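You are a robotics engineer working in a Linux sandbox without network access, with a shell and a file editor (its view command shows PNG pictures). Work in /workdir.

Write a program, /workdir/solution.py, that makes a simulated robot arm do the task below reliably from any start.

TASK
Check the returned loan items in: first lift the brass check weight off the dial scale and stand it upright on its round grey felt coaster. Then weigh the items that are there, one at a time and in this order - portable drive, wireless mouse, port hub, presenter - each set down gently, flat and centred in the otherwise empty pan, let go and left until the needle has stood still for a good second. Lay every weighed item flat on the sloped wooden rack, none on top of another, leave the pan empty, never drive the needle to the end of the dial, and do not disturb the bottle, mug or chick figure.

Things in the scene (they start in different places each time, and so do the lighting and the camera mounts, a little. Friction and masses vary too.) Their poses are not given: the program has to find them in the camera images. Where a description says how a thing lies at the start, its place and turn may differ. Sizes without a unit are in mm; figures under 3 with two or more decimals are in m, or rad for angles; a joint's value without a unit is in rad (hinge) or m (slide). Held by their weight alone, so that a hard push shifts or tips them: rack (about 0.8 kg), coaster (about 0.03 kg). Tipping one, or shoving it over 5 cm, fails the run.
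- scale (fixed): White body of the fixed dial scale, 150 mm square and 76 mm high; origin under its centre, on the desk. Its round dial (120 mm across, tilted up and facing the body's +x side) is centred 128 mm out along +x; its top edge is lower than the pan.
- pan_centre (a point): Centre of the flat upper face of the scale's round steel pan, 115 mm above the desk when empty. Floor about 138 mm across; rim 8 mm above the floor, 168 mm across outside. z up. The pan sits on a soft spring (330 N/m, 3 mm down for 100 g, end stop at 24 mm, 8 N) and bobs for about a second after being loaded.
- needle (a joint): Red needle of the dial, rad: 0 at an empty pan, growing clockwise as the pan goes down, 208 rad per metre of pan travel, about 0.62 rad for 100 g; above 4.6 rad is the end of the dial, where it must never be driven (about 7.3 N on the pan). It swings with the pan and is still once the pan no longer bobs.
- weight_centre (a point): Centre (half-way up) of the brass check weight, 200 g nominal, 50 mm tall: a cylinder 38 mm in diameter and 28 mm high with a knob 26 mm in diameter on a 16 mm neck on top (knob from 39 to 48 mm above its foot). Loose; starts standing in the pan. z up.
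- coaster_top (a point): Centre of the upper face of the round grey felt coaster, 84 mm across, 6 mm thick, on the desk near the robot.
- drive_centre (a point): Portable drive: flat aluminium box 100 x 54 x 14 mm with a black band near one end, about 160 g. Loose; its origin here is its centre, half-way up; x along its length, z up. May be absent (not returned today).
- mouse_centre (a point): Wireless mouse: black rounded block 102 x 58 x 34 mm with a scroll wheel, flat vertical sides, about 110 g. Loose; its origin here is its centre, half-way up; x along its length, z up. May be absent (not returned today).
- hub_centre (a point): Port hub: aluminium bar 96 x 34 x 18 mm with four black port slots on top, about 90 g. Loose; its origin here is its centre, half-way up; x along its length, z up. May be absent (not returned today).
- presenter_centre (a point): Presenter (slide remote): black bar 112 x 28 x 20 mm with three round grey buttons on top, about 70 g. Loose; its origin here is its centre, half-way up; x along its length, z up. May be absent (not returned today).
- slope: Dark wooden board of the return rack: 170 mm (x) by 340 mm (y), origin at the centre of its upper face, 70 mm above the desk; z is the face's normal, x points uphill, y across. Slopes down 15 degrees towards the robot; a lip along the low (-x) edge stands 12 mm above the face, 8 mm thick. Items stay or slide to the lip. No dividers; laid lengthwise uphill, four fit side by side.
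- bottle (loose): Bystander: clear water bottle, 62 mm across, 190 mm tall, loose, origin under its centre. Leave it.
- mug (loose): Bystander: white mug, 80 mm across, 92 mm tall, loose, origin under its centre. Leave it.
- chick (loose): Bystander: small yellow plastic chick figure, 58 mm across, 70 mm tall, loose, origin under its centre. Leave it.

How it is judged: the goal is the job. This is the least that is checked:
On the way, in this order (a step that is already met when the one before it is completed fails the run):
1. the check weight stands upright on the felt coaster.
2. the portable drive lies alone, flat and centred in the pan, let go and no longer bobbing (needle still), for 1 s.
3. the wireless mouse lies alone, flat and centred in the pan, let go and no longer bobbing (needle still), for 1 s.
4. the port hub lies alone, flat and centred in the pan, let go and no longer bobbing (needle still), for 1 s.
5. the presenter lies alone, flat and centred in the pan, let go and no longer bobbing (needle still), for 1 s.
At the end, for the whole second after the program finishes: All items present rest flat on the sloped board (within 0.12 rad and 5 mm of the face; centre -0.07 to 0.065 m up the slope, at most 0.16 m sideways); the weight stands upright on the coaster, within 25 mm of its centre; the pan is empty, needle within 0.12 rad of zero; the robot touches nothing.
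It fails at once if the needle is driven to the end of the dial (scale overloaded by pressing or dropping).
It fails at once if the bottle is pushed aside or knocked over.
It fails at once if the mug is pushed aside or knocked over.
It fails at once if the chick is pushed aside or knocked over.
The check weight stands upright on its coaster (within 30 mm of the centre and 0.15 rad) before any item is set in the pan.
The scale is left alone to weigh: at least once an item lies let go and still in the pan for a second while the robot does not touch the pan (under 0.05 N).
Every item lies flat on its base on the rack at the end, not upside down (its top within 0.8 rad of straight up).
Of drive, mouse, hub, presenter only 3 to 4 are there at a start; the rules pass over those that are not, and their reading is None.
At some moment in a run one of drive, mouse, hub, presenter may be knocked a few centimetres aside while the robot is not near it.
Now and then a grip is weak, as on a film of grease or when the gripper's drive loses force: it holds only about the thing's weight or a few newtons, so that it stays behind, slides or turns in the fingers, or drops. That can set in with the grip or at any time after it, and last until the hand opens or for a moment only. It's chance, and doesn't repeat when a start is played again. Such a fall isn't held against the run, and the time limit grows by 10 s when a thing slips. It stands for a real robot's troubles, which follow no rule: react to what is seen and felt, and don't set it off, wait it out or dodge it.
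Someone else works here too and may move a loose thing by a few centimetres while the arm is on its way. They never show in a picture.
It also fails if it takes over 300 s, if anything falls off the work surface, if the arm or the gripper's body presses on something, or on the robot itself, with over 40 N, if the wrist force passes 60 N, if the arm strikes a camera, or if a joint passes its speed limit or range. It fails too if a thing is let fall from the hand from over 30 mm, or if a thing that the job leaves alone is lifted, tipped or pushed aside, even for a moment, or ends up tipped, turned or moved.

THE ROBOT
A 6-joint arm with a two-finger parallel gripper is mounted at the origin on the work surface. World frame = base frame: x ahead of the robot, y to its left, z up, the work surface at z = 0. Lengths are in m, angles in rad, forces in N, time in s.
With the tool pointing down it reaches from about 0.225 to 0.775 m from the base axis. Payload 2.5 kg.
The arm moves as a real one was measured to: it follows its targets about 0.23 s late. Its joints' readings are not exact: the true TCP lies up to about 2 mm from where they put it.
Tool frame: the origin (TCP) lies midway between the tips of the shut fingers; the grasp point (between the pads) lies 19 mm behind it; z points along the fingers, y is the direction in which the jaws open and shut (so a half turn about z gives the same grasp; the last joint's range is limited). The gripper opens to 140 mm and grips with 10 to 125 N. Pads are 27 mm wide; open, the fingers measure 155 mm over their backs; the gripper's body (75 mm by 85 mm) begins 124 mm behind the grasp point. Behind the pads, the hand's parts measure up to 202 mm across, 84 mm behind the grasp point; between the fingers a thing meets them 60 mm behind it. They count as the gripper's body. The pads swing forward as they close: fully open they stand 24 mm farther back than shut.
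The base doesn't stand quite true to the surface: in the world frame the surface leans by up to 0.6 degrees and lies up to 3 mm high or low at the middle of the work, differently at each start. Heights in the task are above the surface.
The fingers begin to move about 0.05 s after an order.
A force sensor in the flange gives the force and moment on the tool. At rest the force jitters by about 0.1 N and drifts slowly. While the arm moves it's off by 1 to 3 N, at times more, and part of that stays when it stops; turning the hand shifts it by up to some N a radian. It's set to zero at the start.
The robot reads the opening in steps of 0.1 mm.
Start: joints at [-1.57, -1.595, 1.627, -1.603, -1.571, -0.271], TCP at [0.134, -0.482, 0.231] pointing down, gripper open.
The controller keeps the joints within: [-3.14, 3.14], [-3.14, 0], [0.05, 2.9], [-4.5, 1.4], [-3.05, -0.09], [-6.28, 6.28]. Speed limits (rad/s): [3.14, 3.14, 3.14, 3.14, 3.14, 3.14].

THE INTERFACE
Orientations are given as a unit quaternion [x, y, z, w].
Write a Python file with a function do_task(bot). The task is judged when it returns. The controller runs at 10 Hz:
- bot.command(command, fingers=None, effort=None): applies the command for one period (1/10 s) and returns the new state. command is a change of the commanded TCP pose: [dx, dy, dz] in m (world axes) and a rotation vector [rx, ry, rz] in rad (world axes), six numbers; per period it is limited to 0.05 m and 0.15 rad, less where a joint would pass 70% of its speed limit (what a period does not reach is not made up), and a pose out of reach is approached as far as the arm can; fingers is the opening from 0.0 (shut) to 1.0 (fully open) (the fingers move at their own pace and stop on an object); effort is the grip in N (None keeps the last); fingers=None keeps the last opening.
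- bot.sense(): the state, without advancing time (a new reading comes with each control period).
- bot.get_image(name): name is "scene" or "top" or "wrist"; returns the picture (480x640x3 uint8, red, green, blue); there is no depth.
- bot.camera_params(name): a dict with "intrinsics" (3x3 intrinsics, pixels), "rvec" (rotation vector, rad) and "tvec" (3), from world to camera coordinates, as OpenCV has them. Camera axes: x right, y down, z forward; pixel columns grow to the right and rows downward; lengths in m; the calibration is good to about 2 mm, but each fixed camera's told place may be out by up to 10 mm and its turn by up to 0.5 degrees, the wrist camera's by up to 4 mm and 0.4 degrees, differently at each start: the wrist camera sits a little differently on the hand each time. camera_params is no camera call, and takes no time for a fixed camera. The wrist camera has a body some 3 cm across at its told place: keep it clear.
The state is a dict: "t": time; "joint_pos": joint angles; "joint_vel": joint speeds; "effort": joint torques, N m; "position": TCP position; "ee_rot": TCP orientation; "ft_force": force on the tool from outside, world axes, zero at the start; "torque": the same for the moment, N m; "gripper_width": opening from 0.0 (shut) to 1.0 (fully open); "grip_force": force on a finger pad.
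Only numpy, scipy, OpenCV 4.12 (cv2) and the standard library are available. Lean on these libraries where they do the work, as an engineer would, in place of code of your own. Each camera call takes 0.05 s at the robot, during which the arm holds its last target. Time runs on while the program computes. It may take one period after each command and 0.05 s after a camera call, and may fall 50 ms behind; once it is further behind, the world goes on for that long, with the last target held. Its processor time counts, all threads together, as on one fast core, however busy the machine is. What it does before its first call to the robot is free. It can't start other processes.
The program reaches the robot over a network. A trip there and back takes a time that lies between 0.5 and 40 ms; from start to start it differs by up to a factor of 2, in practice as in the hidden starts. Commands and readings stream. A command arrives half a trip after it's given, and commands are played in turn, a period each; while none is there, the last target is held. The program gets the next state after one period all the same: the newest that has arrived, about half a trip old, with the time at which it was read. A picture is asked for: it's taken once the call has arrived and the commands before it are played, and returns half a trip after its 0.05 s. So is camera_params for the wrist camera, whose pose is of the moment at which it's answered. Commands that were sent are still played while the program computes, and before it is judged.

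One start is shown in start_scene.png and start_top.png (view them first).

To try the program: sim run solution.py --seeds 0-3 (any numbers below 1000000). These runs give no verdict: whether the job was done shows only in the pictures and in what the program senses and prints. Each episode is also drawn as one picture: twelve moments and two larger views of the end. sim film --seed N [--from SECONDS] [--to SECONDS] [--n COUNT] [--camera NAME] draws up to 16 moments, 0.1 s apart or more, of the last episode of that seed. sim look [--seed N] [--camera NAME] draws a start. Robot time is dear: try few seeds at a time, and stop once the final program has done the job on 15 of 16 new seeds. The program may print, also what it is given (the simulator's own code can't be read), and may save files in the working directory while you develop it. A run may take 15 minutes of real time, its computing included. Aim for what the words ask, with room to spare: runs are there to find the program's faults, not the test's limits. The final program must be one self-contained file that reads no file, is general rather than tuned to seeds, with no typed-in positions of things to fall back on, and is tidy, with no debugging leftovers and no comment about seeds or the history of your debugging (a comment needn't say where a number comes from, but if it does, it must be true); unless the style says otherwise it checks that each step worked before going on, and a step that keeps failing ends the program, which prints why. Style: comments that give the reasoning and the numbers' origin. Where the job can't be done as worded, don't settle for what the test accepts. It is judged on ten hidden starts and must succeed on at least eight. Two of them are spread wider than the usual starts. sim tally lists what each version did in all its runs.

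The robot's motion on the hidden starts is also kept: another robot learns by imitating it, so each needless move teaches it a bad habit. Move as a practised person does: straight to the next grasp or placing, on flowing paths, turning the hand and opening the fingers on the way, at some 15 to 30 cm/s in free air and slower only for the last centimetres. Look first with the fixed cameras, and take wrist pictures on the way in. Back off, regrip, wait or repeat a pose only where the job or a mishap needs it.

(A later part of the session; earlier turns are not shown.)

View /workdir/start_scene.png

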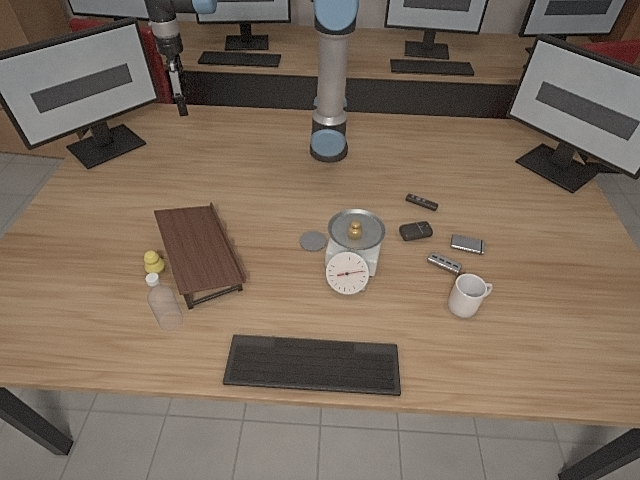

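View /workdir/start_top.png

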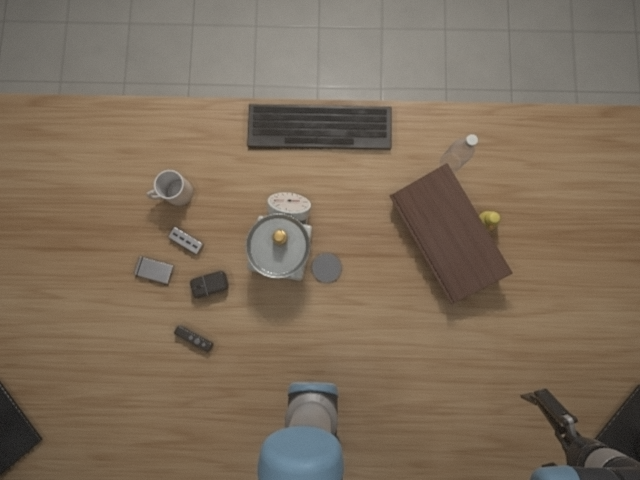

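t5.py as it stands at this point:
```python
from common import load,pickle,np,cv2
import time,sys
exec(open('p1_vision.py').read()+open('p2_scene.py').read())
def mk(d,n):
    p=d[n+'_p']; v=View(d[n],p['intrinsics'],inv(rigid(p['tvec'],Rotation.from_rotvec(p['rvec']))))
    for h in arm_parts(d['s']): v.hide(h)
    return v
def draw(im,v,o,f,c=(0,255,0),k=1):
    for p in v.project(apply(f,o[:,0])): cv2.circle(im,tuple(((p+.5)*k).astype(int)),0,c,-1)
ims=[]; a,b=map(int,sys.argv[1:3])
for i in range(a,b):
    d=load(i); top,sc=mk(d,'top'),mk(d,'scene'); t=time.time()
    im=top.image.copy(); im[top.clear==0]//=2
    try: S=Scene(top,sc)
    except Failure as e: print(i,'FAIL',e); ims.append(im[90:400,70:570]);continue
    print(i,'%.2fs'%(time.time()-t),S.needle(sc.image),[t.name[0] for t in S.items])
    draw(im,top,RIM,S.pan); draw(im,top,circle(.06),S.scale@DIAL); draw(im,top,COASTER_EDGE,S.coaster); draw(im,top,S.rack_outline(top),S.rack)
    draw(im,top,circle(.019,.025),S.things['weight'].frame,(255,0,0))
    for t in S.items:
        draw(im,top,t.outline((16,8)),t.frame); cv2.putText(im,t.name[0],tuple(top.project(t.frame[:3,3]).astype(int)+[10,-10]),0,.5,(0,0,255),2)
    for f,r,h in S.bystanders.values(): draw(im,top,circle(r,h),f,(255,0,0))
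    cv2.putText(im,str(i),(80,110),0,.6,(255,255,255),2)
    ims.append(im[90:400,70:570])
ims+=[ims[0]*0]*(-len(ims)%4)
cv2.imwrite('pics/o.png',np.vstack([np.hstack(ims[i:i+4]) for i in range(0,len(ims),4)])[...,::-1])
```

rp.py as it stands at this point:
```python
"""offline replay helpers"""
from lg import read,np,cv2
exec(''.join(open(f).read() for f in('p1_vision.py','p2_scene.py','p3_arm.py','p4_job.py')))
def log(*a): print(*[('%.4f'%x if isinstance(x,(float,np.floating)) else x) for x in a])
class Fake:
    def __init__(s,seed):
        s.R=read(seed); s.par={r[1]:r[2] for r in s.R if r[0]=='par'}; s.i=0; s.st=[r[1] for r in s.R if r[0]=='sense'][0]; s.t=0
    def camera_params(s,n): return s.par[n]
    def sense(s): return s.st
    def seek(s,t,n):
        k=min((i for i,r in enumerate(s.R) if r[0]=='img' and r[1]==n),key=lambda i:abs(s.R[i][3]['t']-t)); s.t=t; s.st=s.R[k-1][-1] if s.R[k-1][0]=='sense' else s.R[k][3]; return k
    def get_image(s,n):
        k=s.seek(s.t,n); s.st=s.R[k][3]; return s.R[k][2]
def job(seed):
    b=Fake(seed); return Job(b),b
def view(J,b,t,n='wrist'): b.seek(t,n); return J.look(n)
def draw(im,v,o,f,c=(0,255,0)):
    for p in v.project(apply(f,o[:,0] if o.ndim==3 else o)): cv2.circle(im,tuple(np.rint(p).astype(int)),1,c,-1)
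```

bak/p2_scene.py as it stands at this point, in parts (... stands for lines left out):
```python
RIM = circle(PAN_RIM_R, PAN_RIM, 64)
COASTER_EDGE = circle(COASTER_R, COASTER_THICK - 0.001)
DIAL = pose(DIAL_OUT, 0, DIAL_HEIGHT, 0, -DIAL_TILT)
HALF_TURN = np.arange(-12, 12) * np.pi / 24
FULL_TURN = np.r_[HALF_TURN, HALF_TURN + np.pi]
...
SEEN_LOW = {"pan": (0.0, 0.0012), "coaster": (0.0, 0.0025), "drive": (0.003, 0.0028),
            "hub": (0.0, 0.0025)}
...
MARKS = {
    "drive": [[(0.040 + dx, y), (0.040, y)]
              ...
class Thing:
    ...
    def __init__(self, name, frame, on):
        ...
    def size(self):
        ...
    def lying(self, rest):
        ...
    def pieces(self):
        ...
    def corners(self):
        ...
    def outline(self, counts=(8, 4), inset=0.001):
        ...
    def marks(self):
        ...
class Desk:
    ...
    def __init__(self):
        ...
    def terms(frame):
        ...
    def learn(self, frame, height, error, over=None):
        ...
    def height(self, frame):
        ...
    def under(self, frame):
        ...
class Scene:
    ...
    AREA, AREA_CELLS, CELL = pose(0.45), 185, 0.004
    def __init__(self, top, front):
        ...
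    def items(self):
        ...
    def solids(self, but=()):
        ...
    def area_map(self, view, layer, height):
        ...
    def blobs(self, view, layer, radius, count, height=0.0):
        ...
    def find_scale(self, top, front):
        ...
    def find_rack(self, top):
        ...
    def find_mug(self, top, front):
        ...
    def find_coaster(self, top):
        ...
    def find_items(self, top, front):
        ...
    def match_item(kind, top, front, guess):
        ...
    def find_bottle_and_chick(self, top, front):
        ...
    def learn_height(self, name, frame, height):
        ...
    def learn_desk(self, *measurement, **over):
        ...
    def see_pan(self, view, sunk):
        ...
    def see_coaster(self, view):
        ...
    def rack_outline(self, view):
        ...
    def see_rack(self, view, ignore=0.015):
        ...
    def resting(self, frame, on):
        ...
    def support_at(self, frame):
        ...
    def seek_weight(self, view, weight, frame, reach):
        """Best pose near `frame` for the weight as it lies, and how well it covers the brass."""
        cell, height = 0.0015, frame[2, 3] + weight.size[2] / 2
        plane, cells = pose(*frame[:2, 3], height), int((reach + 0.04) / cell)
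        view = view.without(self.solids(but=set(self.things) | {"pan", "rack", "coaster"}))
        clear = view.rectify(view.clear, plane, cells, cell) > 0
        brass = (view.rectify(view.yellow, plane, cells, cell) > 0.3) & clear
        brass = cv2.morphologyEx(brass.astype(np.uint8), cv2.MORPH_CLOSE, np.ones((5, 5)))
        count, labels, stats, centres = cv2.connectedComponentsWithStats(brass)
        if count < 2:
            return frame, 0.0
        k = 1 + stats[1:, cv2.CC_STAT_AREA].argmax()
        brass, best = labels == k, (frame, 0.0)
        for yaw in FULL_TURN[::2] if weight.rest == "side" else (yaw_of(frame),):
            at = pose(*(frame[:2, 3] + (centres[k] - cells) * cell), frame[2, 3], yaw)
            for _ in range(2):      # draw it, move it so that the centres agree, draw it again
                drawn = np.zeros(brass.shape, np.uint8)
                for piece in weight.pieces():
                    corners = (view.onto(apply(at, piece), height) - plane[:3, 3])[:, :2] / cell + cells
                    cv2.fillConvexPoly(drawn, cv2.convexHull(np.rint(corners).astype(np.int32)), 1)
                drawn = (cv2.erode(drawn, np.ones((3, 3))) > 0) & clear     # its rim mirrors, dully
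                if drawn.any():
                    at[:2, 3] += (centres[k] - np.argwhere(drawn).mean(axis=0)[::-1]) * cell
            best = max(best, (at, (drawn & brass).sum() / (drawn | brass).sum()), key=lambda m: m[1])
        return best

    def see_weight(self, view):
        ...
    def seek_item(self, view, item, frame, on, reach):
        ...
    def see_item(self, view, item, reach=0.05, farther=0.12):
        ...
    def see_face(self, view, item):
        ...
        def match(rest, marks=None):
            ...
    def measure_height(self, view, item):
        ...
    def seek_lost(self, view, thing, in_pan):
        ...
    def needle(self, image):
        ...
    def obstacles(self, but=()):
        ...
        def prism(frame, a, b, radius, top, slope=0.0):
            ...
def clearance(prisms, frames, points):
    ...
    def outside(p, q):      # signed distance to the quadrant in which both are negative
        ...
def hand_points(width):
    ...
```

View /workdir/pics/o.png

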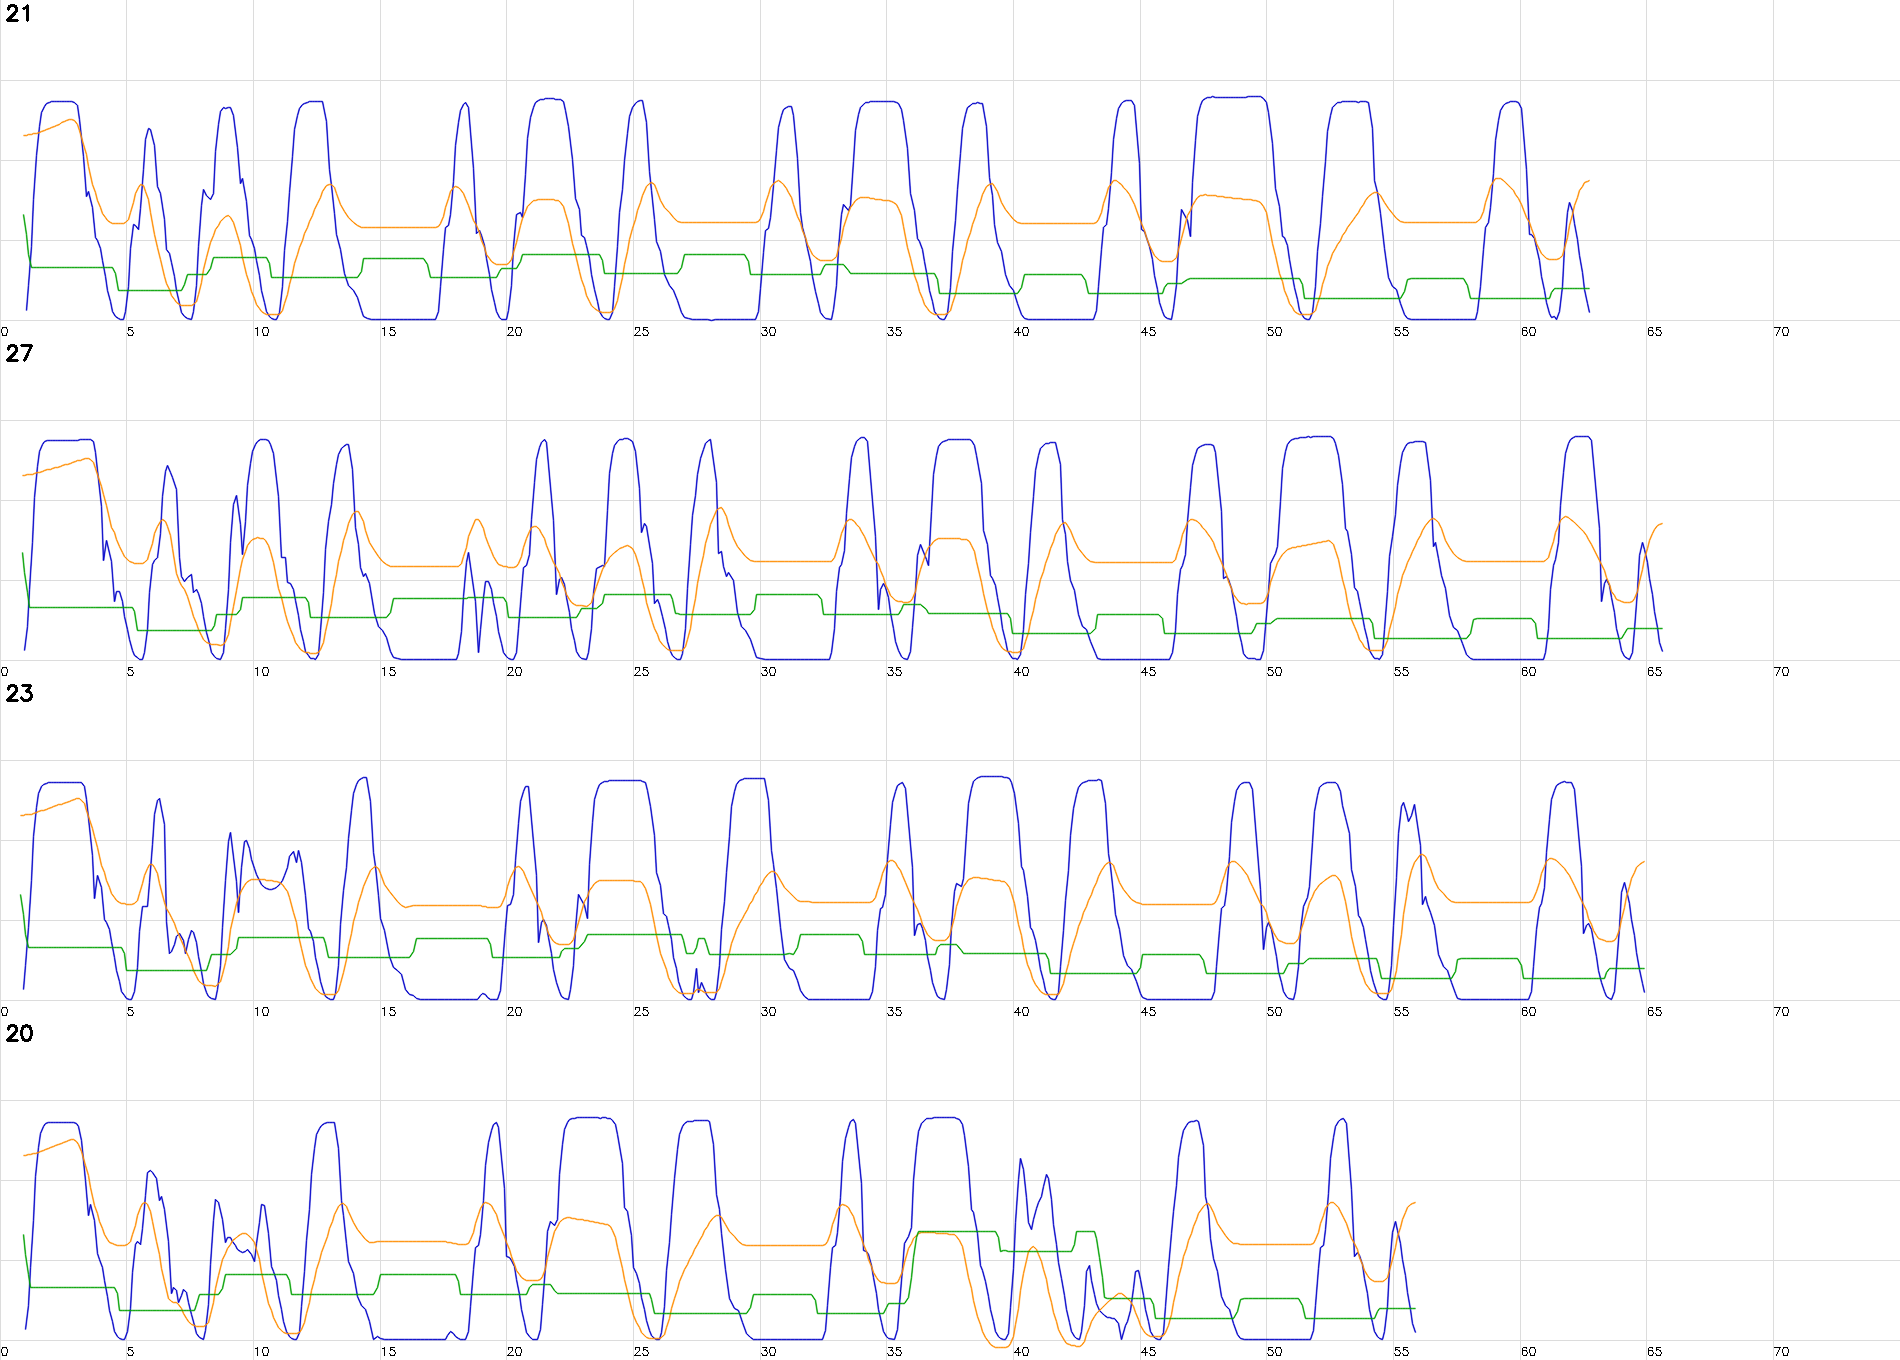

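```bash
cd /workdir && cat grab.py common.py; ls data
```

```text
import numpy as np, cv2, pickle, time, os
def do_task(bot):
    s=bot.sense()
    d={'s':s}
    for n in ('top','scene','wrist'):
        d[n]=bot.get_image(n); d[n+'_p']=bot.camera_params(n)
    k='%d'%(int(abs(d['top_p']['tvec']).sum()*1e7))
    pickle.dump(d,open('/workdir/data/h%s.pkl'%k,'wb'))
    print('KEY',k)
import pickle,cv2,numpy as np
from scipy.spatial.transform import Rotation as Rot
np.set_printoptions(precision=4,suppress=True,linewidth=160)
def load(i): return pickle.load(open(f'/workdir/data/s{i}.pkl','rb'))
def pose(p):
    R=cv2.Rodrigues(np.array(p['rvec']))[0]; return R.T,-R.T@p['tvec']
def ortho(img,p,z=0,res=.001,x=(0.1,0.9),y=(-.65,.65)):
    xs=np.arange(x[1],x[0],-res); ys=np.arange(y[1],y[0],-res)
    X,Y=np.meshgrid(xs,ys,indexing='ij'); P=np.stack([X,Y,0*X+z],-1)
    R,c=pose(p); q=(P-c)@R@p['intrinsics'].T
    return cv2.remap(img,(q[...,0]/q[...,2]).astype('f4'),(q[...,1]/q[...,2]).astype('f4'),cv2.INTER_CUBIC)
cases.pkl
probe.pkl
s0.pkl
s1.pkl
s10.pkl
s11.pkl
s12.pkl
s13.pkl
s14.pkl
s15.pkl
s16.pkl
s17.pkl
s18.pkl
s19.pkl
s2.pkl
s3.pkl
s4.pkl
s5.pkl
s6.pkl
s7.pkl
s8.pkl
s9.pkl
```

```bash
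cd /workdir && sim run grab.py --seeds 40-71 > g.log 2>&1; python3 - <<'P'
import re,os
t=open('g.log').read()
for blk in re.split(r'(?m)^(?=seed \d+:)',t):
    m=re.match(r'seed (\d+):',blk); k=re.search(r'KEY (\d+)',blk)
    if m and k: os.rename(f'data/h{k[1]}.pkl',f'data/s{m[1]}.pkl')
P
sed -i "s/^def mk(d,n):/def log(*a):\n    if a[0]=='survey': print(a[1],end=' ')\ndef mk(d,n):/" t5.py; python3 t5.py 0 20; python3 t5.py 56 72; cp pics/o.png pics/o1.png; python3 t5.py 40 56
```

View /workdir/pics/o.png

View /workdir/pics/o1.png

```text
[1.1  1.09 1.02 1.02 0.47] 0 1.70s 1.310953442484737 ['d', 'm', 'h', 'p']
[1.08 1.07 1.01 0.57 0.43] 1 1.11s 1.3111775387942515 ['m', 'h', 'p']
[1.09 1.09 0.99] 2 1.09s 1.2051138825952805 ['m', 'h', 'p']
[1.08 1.06 1.05 0.92 0.53 0.41 0.3 ] 3 1.25s 1.319538098372283 ['d', 'm', 'h', 'p']
[1.09 1.06 1.02 1.01 0.63 0.4 ] 4 1.21s 1.318555374200258 ['d', 'm', 'h', 'p']
[1.1  1.1  1.05 1.05 0.35 0.33] 5 1.09s 1.1648322235561657 ['d', 'm', 'h', 'p']
[1.08 1.01 1.   0.99 0.6  0.44 0.4  0.38] 6 1.13s 1.3114020574605083 ['d', 'm', 'h', 'p']
[1.1  1.09 1.08 1.05 0.37] 7 1.16s 1.256697504122785 ['d', 'm', 'h', 'p']
[1.09 1.08 0.97 0.55 0.47] 8 1.71s 1.3114006084457384 ['d', 'h', 'p']
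[1.1  1.05 1.04 0.52 0.44] 9 1.15s 1.2718812559295836 ['m', 'h', 'p']
[1.08 1.03 1.   0.94 0.6  0.41 0.39] 10 1.24s 1.2149042223665807 ['d', 'm', 'h', 'p']
[1.04 1.02 0.91 0.87 0.55 0.42 0.41 0.41 0.39] 11 1.45s 1.3079675321533129 ['d', 'm', 'h', 'p']
[1.09 1.08 1.04 0.59 0.42] 12 1.18s 1.2608037851994698 ['m', 'h', 'p']
[1.1  1.02 1.02 0.52 0.47] 13 1.18s 1.2837353165351215 ['d', 'm', 'p']
[1.09 1.08 1.03 0.56 0.54 0.41 0.41 0.4  0.38] 14 0.89s 1.2861330415280186 ['m', 'h', 'p']
[1.09 1.01 0.94 0.44 0.43 0.41] 15 0.97s 1.1724600217546755 ['d', 'm', 'p']
[1.09 1.08 1.04 1.02 0.54 0.46 0.38] 16 1.20s 1.1484708322698385 ['d', 'm', 'h', 'p']
[1.09 0.98 0.94 0.55 0.43 0.35] 17 1.46s 1.2844559719094046 ['d', 'h', 'p']
[1.07 1.05 1.01 0.56] 18 1.01s 1.1625711556906515 ['m', 'h', 'p']
[1.05 1.02 0.99 0.95 0.41] 19 1.16s 1.1506742181233378 ['d', 'm', 'h', 'p']
[1.06 1.06 0.99 0.55 0.49 0.28] 56 0.85s 1.2710449872020682 ['d', 'm', 'p']
[1.1  1.08 1.07 1.05 0.55 0.54 0.21 0.19] 57 1.40s 1.243973902399745 ['d', 'm', 'h', 'p']
[1.04 0.96 0.95 0.91 0.54 0.38] 58 1.06s 1.307056027766219 ['d', 'm', 'h', 'p']
[1.09 1.09 1.08 1.03 0.58 0.42] 59 1.21s 1.2553575460624538 ['d', 'm', 'h', 'p']
[1.07 1.03 1.03 1.02 0.55 0.55 0.4  0.37] 60 1.36s 1.1255655880845505 ['d', 'm', 'h', 'p']
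[1.08 1.08 1.07 1.07 0.53] 61 1.42s 1.3120938621334768 ['d', 'm', 'h', 'p']
[1.08 1.07 1.05 1.05 0.49 0.47 0.41] 62 1.15s 1.327156930338672 ['d', 'm', 'h', 'p']
[1.09 1.01 1.   0.97 0.52 0.47 0.46 0.38] 63 1.21s 1.1627348691636514 ['d', 'm', 'h', 'p']
[1.06 1.05 1.05 1.03 0.62] 64 1.42s 1.1869571845030265 ['d', 'm', 'h', 'p']
[1.07 1.05 1.01 1.01 0.57 0.39 0.35] 65 1.26s 1.2398017744567162 ['d', 'm', 'h', 'p']
[1.09 1.09 1.08 0.55 0.44 0.43] 66 1.14s 1.1888501223973527 ['m', 'h', 'p']
[1.07 1.07 1.03 0.54 0.39 0.35] 67 1.16s 1.2549695330689736 ['m', 'h', 'p']
[1.1  1.09 1.03 1.01 0.56 0.56 0.45 0.39] 68 1.61s 1.2410099617198702 ['d', 'm', 'h', 'p']
[1.04 1.03 0.99 0.96 0.54 0.43] 69 1.34s 1.2052657905230644 ['d', 'm', 'h', 'p']
[1.05 1.03 1.03 0.97 0.56 0.44 0.42] 70 1.27s 1.2850726899409428 ['d', 'm', 'h', 'p']
[1.1  1.06 0.9  0.9  0.53 0.48] 71 1.27s 1.176027203807646 ['d', 'm', 'h', 'p']
[1.1  1.03 1.02 0.51 0.47 0.47] 40 1.14s 1.2700449545304078 ['m', 'h', 'p']
41 FAIL the check weight is not to be seen in the pan
[1.06 1.06 0.96 0.51 0.41] 42 1.27s 1.2863181756921385 ['d', 'h', 'p']
[1.09 1.08 1.07 1.06] 43 1.09s 1.1409101093181837 ['d', 'm', 'h', 'p']
[1.08 1.06 1.03 0.54 0.4  0.4 ] 44 1.15s 1.3031051978070927 ['d', 'm', 'h']
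[1.08 1.05 1.05 1.03 0.62 0.5 ] 45 1.16s 1.3084374178319174 ['d', 'm', 'h', 'p']
[1.08 1.08 1.03 0.56 0.45 0.43] 46 1.07s 1.292333494621391 ['m', 'h', 'p']
[1.08 1.07 1.06 0.54] 47 1.01s 1.221210839574297 ['d', 'm', 'p']
[1.05 1.05 1.02 0.97 0.58 0.47 0.46] 48 1.21s 1.1993766815058455 ['d', 'm', 'h', 'p']
[1.09 0.99 0.96 0.56 0.42] 49 1.04s 1.2421807515181242 ['d', 'm', 'p']
[1.1  1.06 1.04 0.5 ] 50 0.84s 1.2808999930750467 ['d', 'm', 'h']
[1.09 1.07 1.05 1.03 0.61 0.54] 51 1.00s 1.1788338980292876 ['d', 'm', 'h', 'p']
[1.1  1.07 1.04 0.96 0.58 0.44] 52 1.41s 1.2532948676625864 ['d', 'm', 'h', 'p']
[1.1  1.09 1.07 1.05 0.56 0.51 0.4 ] 53 1.55s 1.2828143756955466 ['d', 'm', 'h', 'p']
[1.06 0.99 0.97 0.57 0.55 0.41 0.41 0.4 ] 54 1.35s 1.2652073451647474 ['d', 'm', 'p']
[1.06 1.05 1.05 1.03 0.63 0.47] 55 1.44s 1.177979195913728 ['d', 'm', 'h', 'p']
```

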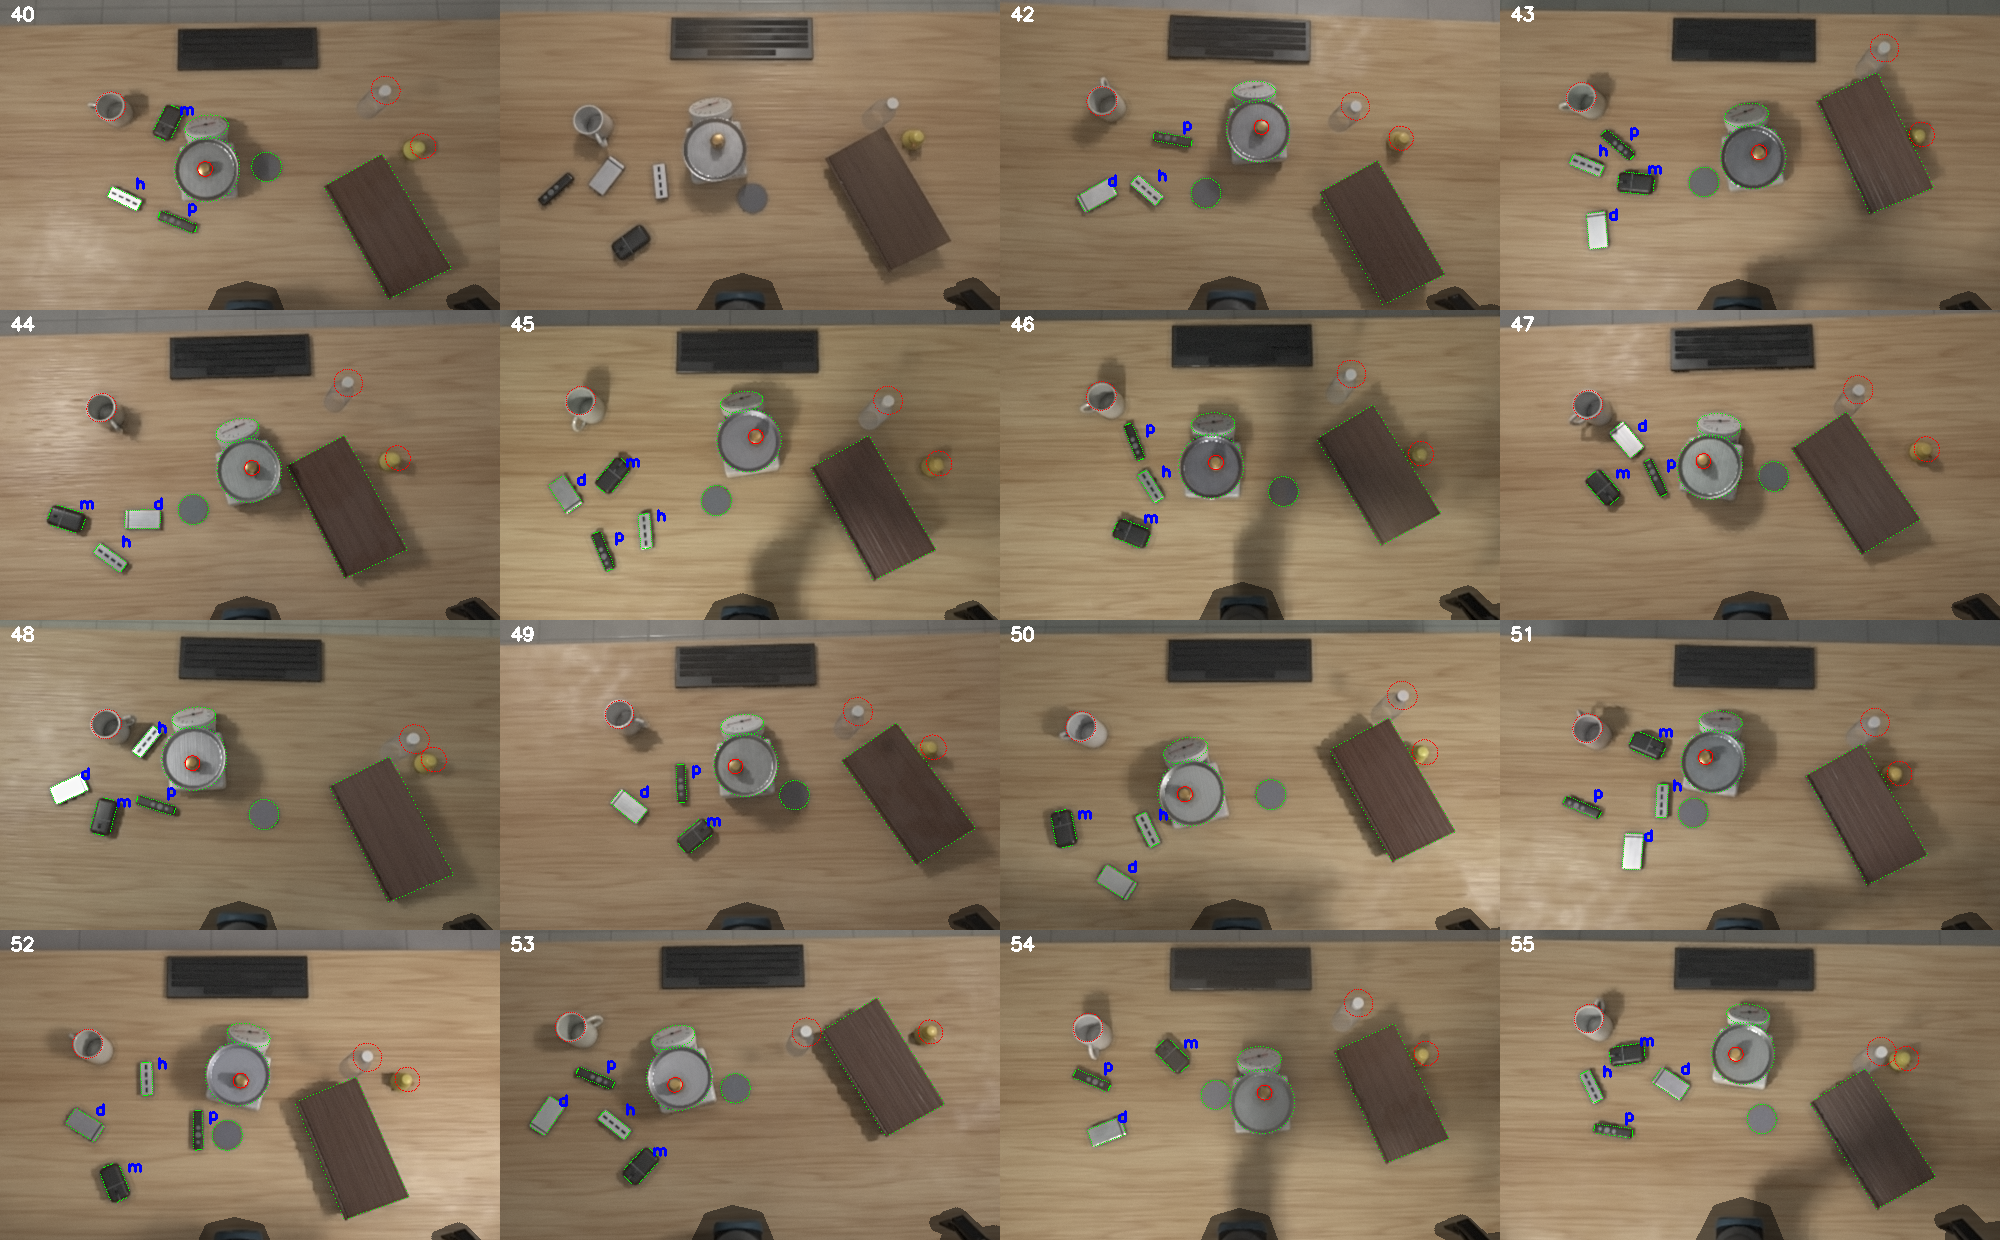

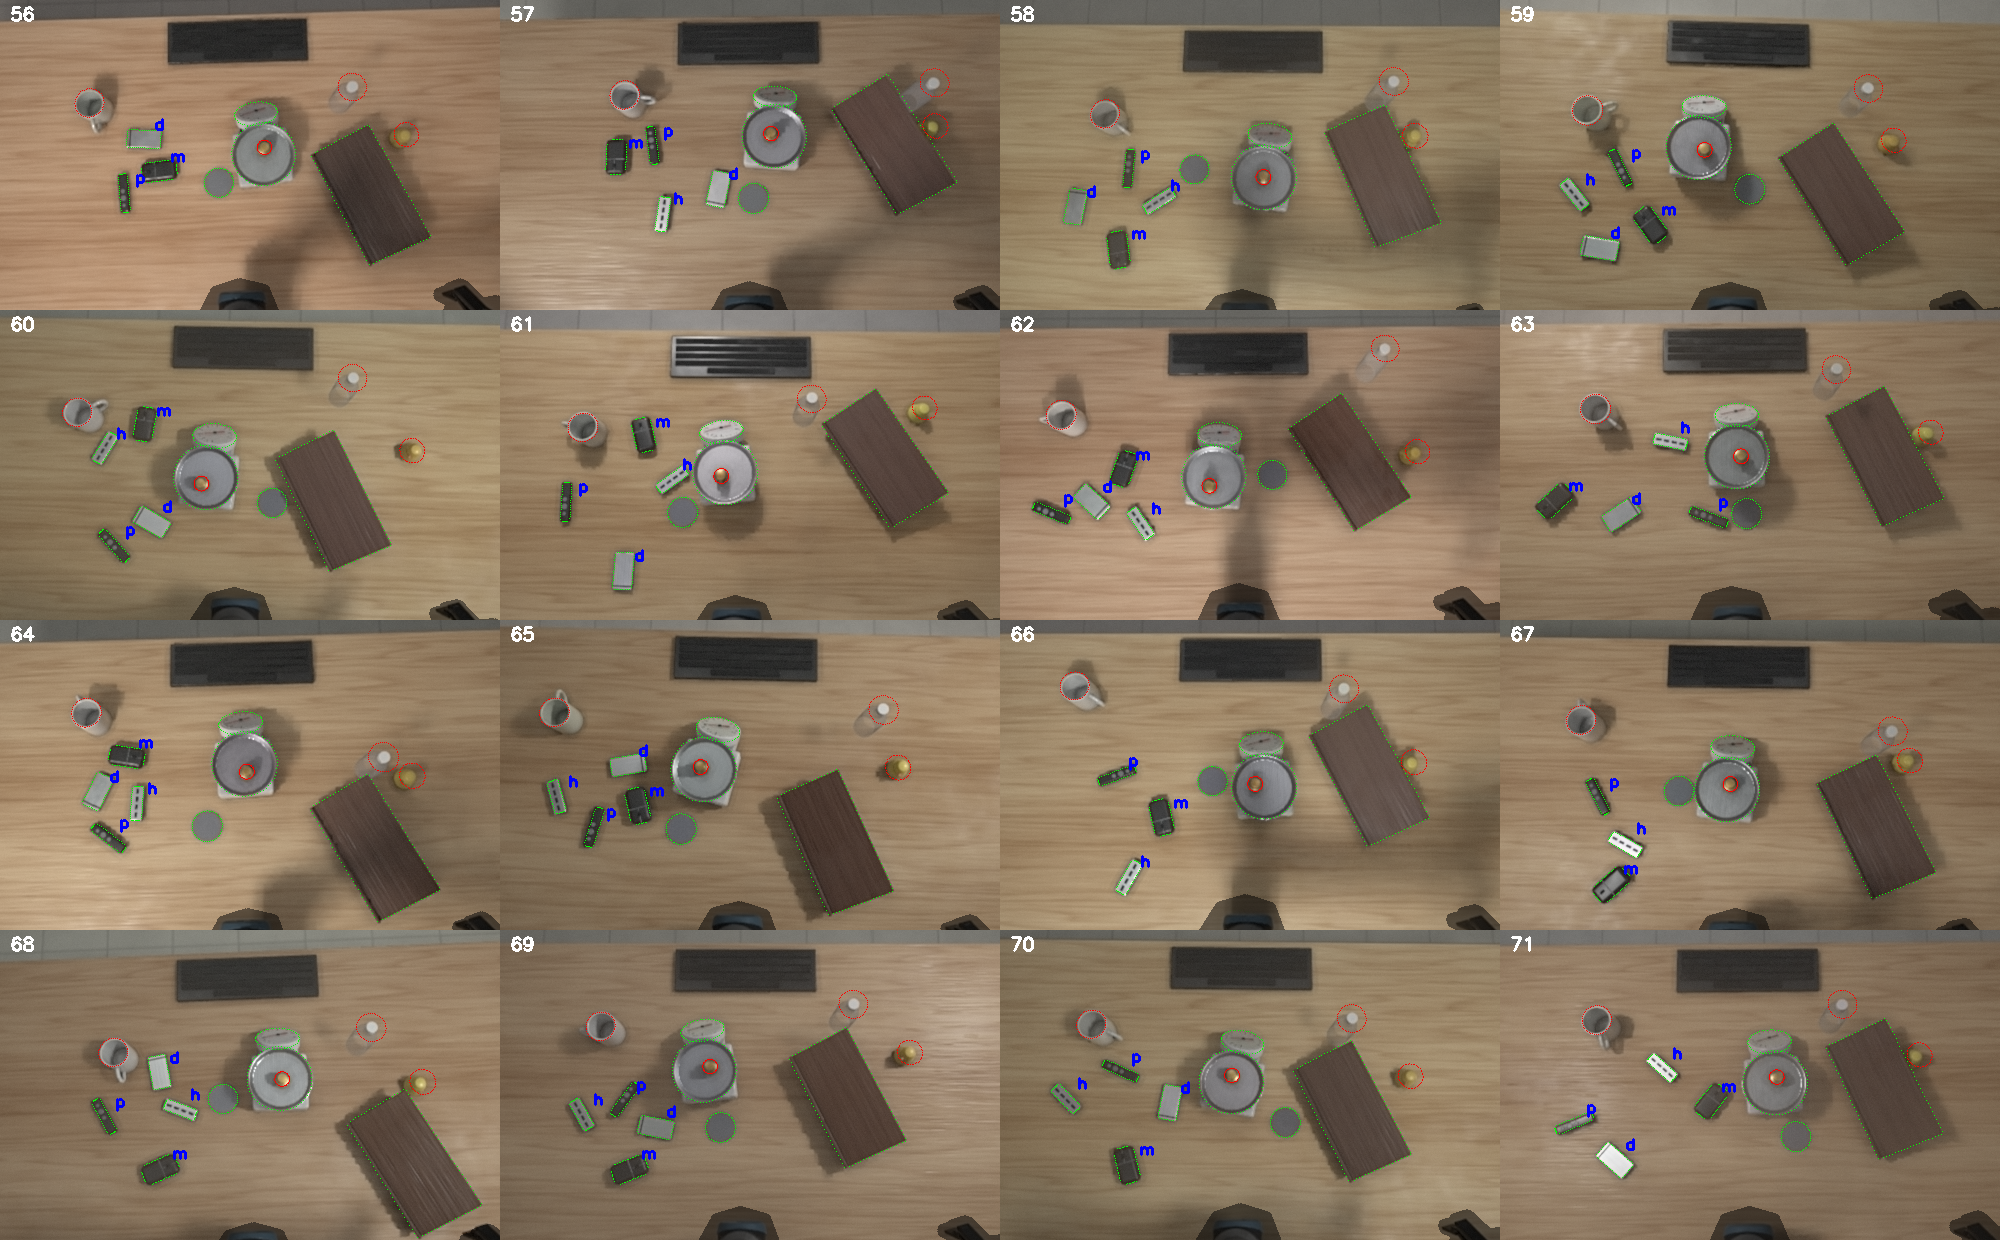

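```bash
cd /workdir && cat > edit.py <<'E'
def edit(f,pairs):
    s=open(f).read()
    for a,b in pairs:
        assert s.count(a)==1,(f,a,s.count(a)); s=s.replace(a,b)
    open(f,'w').write(s)
E
python3 - <<'E'
from edit import edit
edit('p2_scene.py',[('''        brass = (view.rectify(view.yellow, plane, cells, cell) > 0.3) & clear
        brass = cv2.morphologyEx(brass.astype(np.uint8), cv2.MORPH_CLOSE, np.ones((5, 5)))
''','''
        def drawing(solids):
            drawn = np.zeros(clear.shape, np.uint8)
            for corners in solids:
                spots = (view.onto(corners, height) - plane[:3, 3])[:, :2] / cell + cells
                cv2.fillConvexPoly(drawn, cv2.convexHull(np.rint(spots).astype(np.int32)), 1)
            return (cv2.erode(drawn, np.ones((3, 3))) > 0) & clear

        brass = (view.rectify(view.yellow, plane, cells, cell) > 0.3) & clear
        if view.fixed and weight.on in ("pan", "coaster"):
            # From afar brass can look as dull as wood, but on steel or felt any warmth is brass.
            disc = (apply(self.pan, circle(PAN_FLOOR_R)[:, 0]) if weight.on == "pan"
                    else apply(self.coaster, circle(0.75 * COASTER_R)[:, 0]))
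            brass |= (view.rectify(view.warmth, plane, cells, cell) > 0.5) & drawing([disc])
        brass = cv2.morphologyEx(brass.astype(np.uint8), cv2.MORPH_CLOSE, np.ones((5, 5)))
'''),
('''                drawn = np.zeros(brass.shape, np.uint8)
                for piece in weight.pieces():
                    corners = (view.onto(apply(at, piece), height) - plane[:3, 3])[:, :2] / cell + cells
                    cv2.fillConvexPoly(drawn, cv2.convexHull(np.rint(corners).astype(np.int32)), 1)
                drawn = (cv2.erode(drawn, np.ones((3, 3))) > 0) & clear     # its rim mirrors, dully
''','''                drawn = drawing(apply(at, piece) for piece in weight.pieces())
''')])
E
cat > dry.py <<'E'
from rp import *
import rp,sys,pickle
from common import load
class B:
    def __init__(s,d): s.d=d
    def sense(s): return s.d['s']
    def camera_params(s,n): return s.d[n+'_p']
    def get_image(s,n): return s.d[n]
for i in [*range(20),*range(40,72)] if len(sys.argv)<2 else map(int,sys.argv[1:]):
    L=[]; rp.log=lambda *a:L.append(a); out=[]
    try:
        J=Job(B(load(i))); S=J.scene; A=J.arm
        out.append('w%.2f'%[l for l in L if l[0]=='weight'][0][2][0][0])
        def go(g):
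            p=J.route(g); A.target=g.tool; A.speed=0; A.opening=g.opening or A.opening
            return '%.0f/%.0f'%(g.room*1000,max(f[2,3] for f in p)*1000)
        def grab(t,g):
            J.held=t; J.in_hand=inv(g.tool)@t.frame; J.held_width=g.span; t.on='hand'; J.room=g.room; J.lift=.02
            if t is not J.weight and g.span==t.size[1]: J.in_hand[:3,:3]=DOWN[:3,:3]
        def drop(t,on,play,room): J.held=None; t.frame=S.resting(A.target@J.in_hand,on); t.on=on; J.lift=t.size[2]+.008; J.room=min(room,play); A.opening=J.held_width+2*play
        w=J.weight; g=J.plan_weight_grasp(w,None); out.append(go(g)); grab(w,g)
        tool,room=J.roomy_yaw(S.coaster@pose(z=.0072),yaw_of(A.target),J.setting(np.eye(4)),()); out.append('c'+go(Goal(tool,.03,.1,room))); drop(w,'coaster',.01,room)
        for it in S.items:
            g=J.plan_item_grasp(it,None); out.append('| '+it.name[0]+go(g)+('' if g.choice==(0,0,.012) else ' *(%d,%.0f,%.0f)'%(g.choice[0],g.choice[1]*1e3,g.choice[2]*1e3))); grab(it,g)
            if g.choice[0]: J.in_hand=inv(it.frame@DOWN@pose(z=-.005))@it.frame; J.held_width=it.size[1]; A.target=S.pan@DOWN; J.lift=.03
            now=yaw_of(A.target); go(Goal(J.setting(pose(*S.pan[:3,3],now+.5*wrap(yaw_of(S.rack)-now))),.025,.05)); J.lift=.03
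            g=J.plan_slot(it,None); out.append('r'+go(g)+' y%.0f'%(g.choice*1e3)); drop(it,'rack',.006,g.room)
    except Failure as e: out.append('FAIL %s'%e)
    print(i,*out)
E
python3 dry.py
```

```text
0 w0.88 44/252 c21/182 | d123/150 r117/173 y99 | m30/142 r12/178 y17 | h51/151 r12/176 y-55 | p27/142 r13/178 y-112
1 w0.92 44/252 c27/178 | m124/143 r86/178 y57 | h10/151 r13/177 y-15 | p86/142 r13/179 y-72
2 w0.83 45/252 c31/178 | m101/133 r81/176 y57 | h26/151 r12/174 y-15 | p63/143 r12/176 y-72
3 w0.90 44/251 c23/182 | d103/150 r17/175 y99 | m55/164 r12/180 y17 | h44/151 r12/178 y-55 | p204/143 r12/180 y-112
4 w0.81 44/252 c38/178 | d113/129 r51/172 y99 | m45/148 r12/177 y17 | h113/151 r12/176 y-55 | p19/143 r12/179 y-112
5 w0.82 45/252 c20/178 | d41/129 r101/173 y99 | m81/143 r12/178 y17 | h49/152 r12/176 y-55 | p187/143 r13/178 y-112
6 w0.91 44/251 c22/182 | d53/148 r66/172 y99 | m227/148 r12/177 y17 | h9/151 *(0,0,5) r12/176 y-55 | p146/153 r12/178 y-112
7 w0.93 44/252 c47/178 | d30/129 r67/172 y99 | m25/148 r13/177 y17 | h164/151 r12/176 y-55 | p8/143 *(0,-8,12) r12/178 y-112
8 w0.95 44/252 c38/175 | d120/133 r84/174 y57 | h165/141 r13/177 y-13 | p25/143 r12/179 y-70
9 w0.91 44/251 c33/178 | m11/133 r67/176 y57 | h143/152 r12/175 y-15 | p58/143 r13/177 y-72
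10 w0.89 45/250 c32/178 | d45/129 r36/171 y99 | m78/148 r12/176 y17 | h173/152 r13/174 y-55 | p73/152 r12/176 y-112
11 w0.92 44/251 c20/182 | d45/130 r56/171 y99 | m31/143 r13/177 y17 | h74/152 r13/176 y-55 | p206/144 r13/178 y-112
12 w0.81 44/252 c26/182 | m114/134 r68/179 y57 | h60/152 r13/177 y-15 | p112/163 r12/179 y-72
13 w0.87 44/251 c18/178 | d64/129 r134/172 y69 | m110/142 r12/179 y-13 | p54/152 r12/179 y-82
14 w0.83 44/251 c76/174 | m33/133 r72/176 y57 | h39/151 r12/174 y-15 | p73/152 r12/177 y-72
15 w0.83 45/252 c21/178 | d27/129 r102/172 y69 | m19/161 r12/177 y-13 | p211/152 r12/177 y-82
16 w0.83 45/252 c20/178 | d42/129 r113/172 y99 | m24/148 r12/177 y17 | h34/151 r12/176 y-55 | p118/143 r13/178 y-112
17 w0.78 44/251 c44/178 | d202/136 r56/174 y57 | h44/161 r13/177 y-13 | p122/143 r12/179 y-70
18 w0.95 45/252 c21/179 | m89/151 r62/179 y57 | h55/151 r12/177 y-15 | p196/143 r13/179 y-72
19 w0.86 45/252 c22/182 | d10/129 *(0,-8,12) r60/171 y99 | m81/147 r12/176 y17 | h51/152 r13/175 y-55 | p197/143 r13/178 y-112
40 w0.84 44/252 c23/182 | m31/147 *(1,0,12) r136/178 y57 | h94/150 r13/179 y-15 | p8/143 *(0,0,8) r12/180 y-72
41 w0.86 45/253 c24/183 | d34/139 r61/175 y99 | m107/143 r12/180 y17 | h23/162 r12/179 y-55 | p125/144 r12/181 y-112
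42 w0.93 44/252 c45/175 | d85/130 r148/174 y57 | h97/141 r12/178 y-13 | p104/143 r12/180 y-70
43 w0.89 45/252 c20/183 | d86/131 r54/172 y99 | m20/143 r12/177 y17 | h44/152 r13/175 y-55 | p43/163 r12/178 y-112
44 w0.92 44/251 c37/178 | d71/129 r62/171 y72 | m86/148 r13/176 y-10 | h181/151 r12/175 y-82
45 w0.89 44/252 c23/178 | d36/133 r101/172 y99 | m60/148 r12/178 y17 | h71/151 r12/177 y-55 | p254/143 r12/179 y-112
46 w0.90 44/252 c62/175 | m50/157 r70/179 y57 | h34/151 r12/178 y-15 | p38/143 r12/180 y-72
47 w0.89 45/252 c25/178 | d26/150 r79/173 y69 | m78/143 r12/179 y-13 | p17/162 r12/179 y-82
48 w0.86 45/253 c100/175 | d50/140 r66/176 y99 | m46/143 r12/181 y17 | h5/155 *(1,0,12) r12/180 y-55 | p18/143 r12/182 y-112
49 w0.91 44/252 c18/182 | d98/150 r62/174 y69 | m49/142 r12/180 y-13 | p45/152 r12/180 y-82
50 w0.92 44/252 c58/178 | d78/154 r61/176 y72 | m135/144 r12/181 y-10 | h10/162 r13/179 y-82
51 w0.88 45/253 c23/182 | d83/129 r62/174 y99 | m58/142 r12/180 y17 | h21/151 r12/178 y-55 | p101/143 r12/180 y-112
52 w0.92 44/252 c18/178 | d89/132 r61/172 y99 | m166/143 r13/178 y17 | h26/151 r13/177 y-55 | p20/142 r12/179 y-112
53 w0.86 44/252 c21/182 | d94/150 r27/240 y99 | m37/215 r12/241 y17 | h65/152 r12/179 y-55 | p7/143 r13/181 y-112
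54 w0.95 44/251 c22/182 | d64/131 r66/173 y69 | m106/142 r12/178 y-13 | p8/152 *(0,16,5) r13/178 y-82
55 w0.81 45/252 c58/178 | d72/149 r59/173 y99 | m13/143 *(0,8,12) r12/180 y17 | h60/154 r12/178 y-55 | p171/143 r12/180 y-112
56 w0.95 44/251 c18/182 | d22/129 r94/171 y69 | m79/148 r12/177 y-13 | p148/152 r12/178 y-82
57 w0.91 44/252 c21/178 | d23/129 r59/172 y99 | m39/148 r12/177 y17 | h119/151 r13/176 y-55 | p39/163 r12/178 y-112
58 w0.93 44/251 c43/175 | d72/132 r56/172 y99 | m78/148 r13/177 y17 | h50/151 r12/175 y-55 | p52/163 r12/177 y-112
59 w0.91 44/252 c38/178 | d71/133 r98/173 y99 | m73/142 r12/179 y17 | h85/152 r13/178 y-55 | p79/143 r12/180 y-112
60 w0.96 45/252 c21/178 | d32/139 r59/172 y99 | m15/142 r12/177 y17 | h13/151 *(0,-24,12) r12/175 y-55 | p158/141 r12/178 y-112
61 w0.96 44/252 c21/177 | d152/129 r20/218 y99 | m15/213 r12/180 y17 | h24/162 r13/178 y-55 | p118/144 r13/180 y-112
62 w0.92 44/251 c21/182 | d18/150 r93/173 y99 | m55/142 r12/178 y17 | h78/151 r13/177 y-55 | p142/143 r12/179 y-112
63 w0.87 45/252 c18/182 | d83/131 r39/174 y99 | m173/144 r12/179 y17 | h81/151 r12/177 y-55 | p21/142 r13/179 y-112
64 w0.92 45/252 c31/175 | d48/131 r58/172 y99 | m17/143 r12/179 y17 | h75/151 r13/178 y-55 | p205/143 r12/180 y-112
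65 w0.96 45/252 c22/178 | d21/129 r144/172 y99 | m33/142 r12/179 y17 | h77/152 r12/177 y-55 | p160/143 r12/180 y-112
66 w0.94 45/252 c20/182 | m86/133 r57/176 y57 | h220/152 r12/174 y-15 | p120/153 r12/176 y-72
67 w0.92 44/252 c18/182 | m63/134 r99/178 y57 | h73/152 r12/177 y-15 | p119/143 r12/179 y-72
68 w0.82 45/251 c21/182 | d13/124 *(1,0,12) r79/175 y99 | m111/143 r12/179 y17 | h71/151 r12/178 y-55 | p44/144 r13/180 y-112
69 w0.87 45/253 c19/183 | d27/129 r59/173 y99 | m97/143 r12/179 y17 | h41/152 r13/177 y-55 | p84/143 r12/179 y-112
70 w0.88 44/252 c31/178 | d18/151 r54/172 y99 | m180/148 r12/177 y17 | h89/152 r12/176 y-55 | p12/143 r13/178 y-112
71 w0.83 45/252 c19/183 | d105/135 r23/171 y99 | m40/141 r13/176 y17 | h106/151 r12/175 y-55 | p152/153 r12/177 y-112
```

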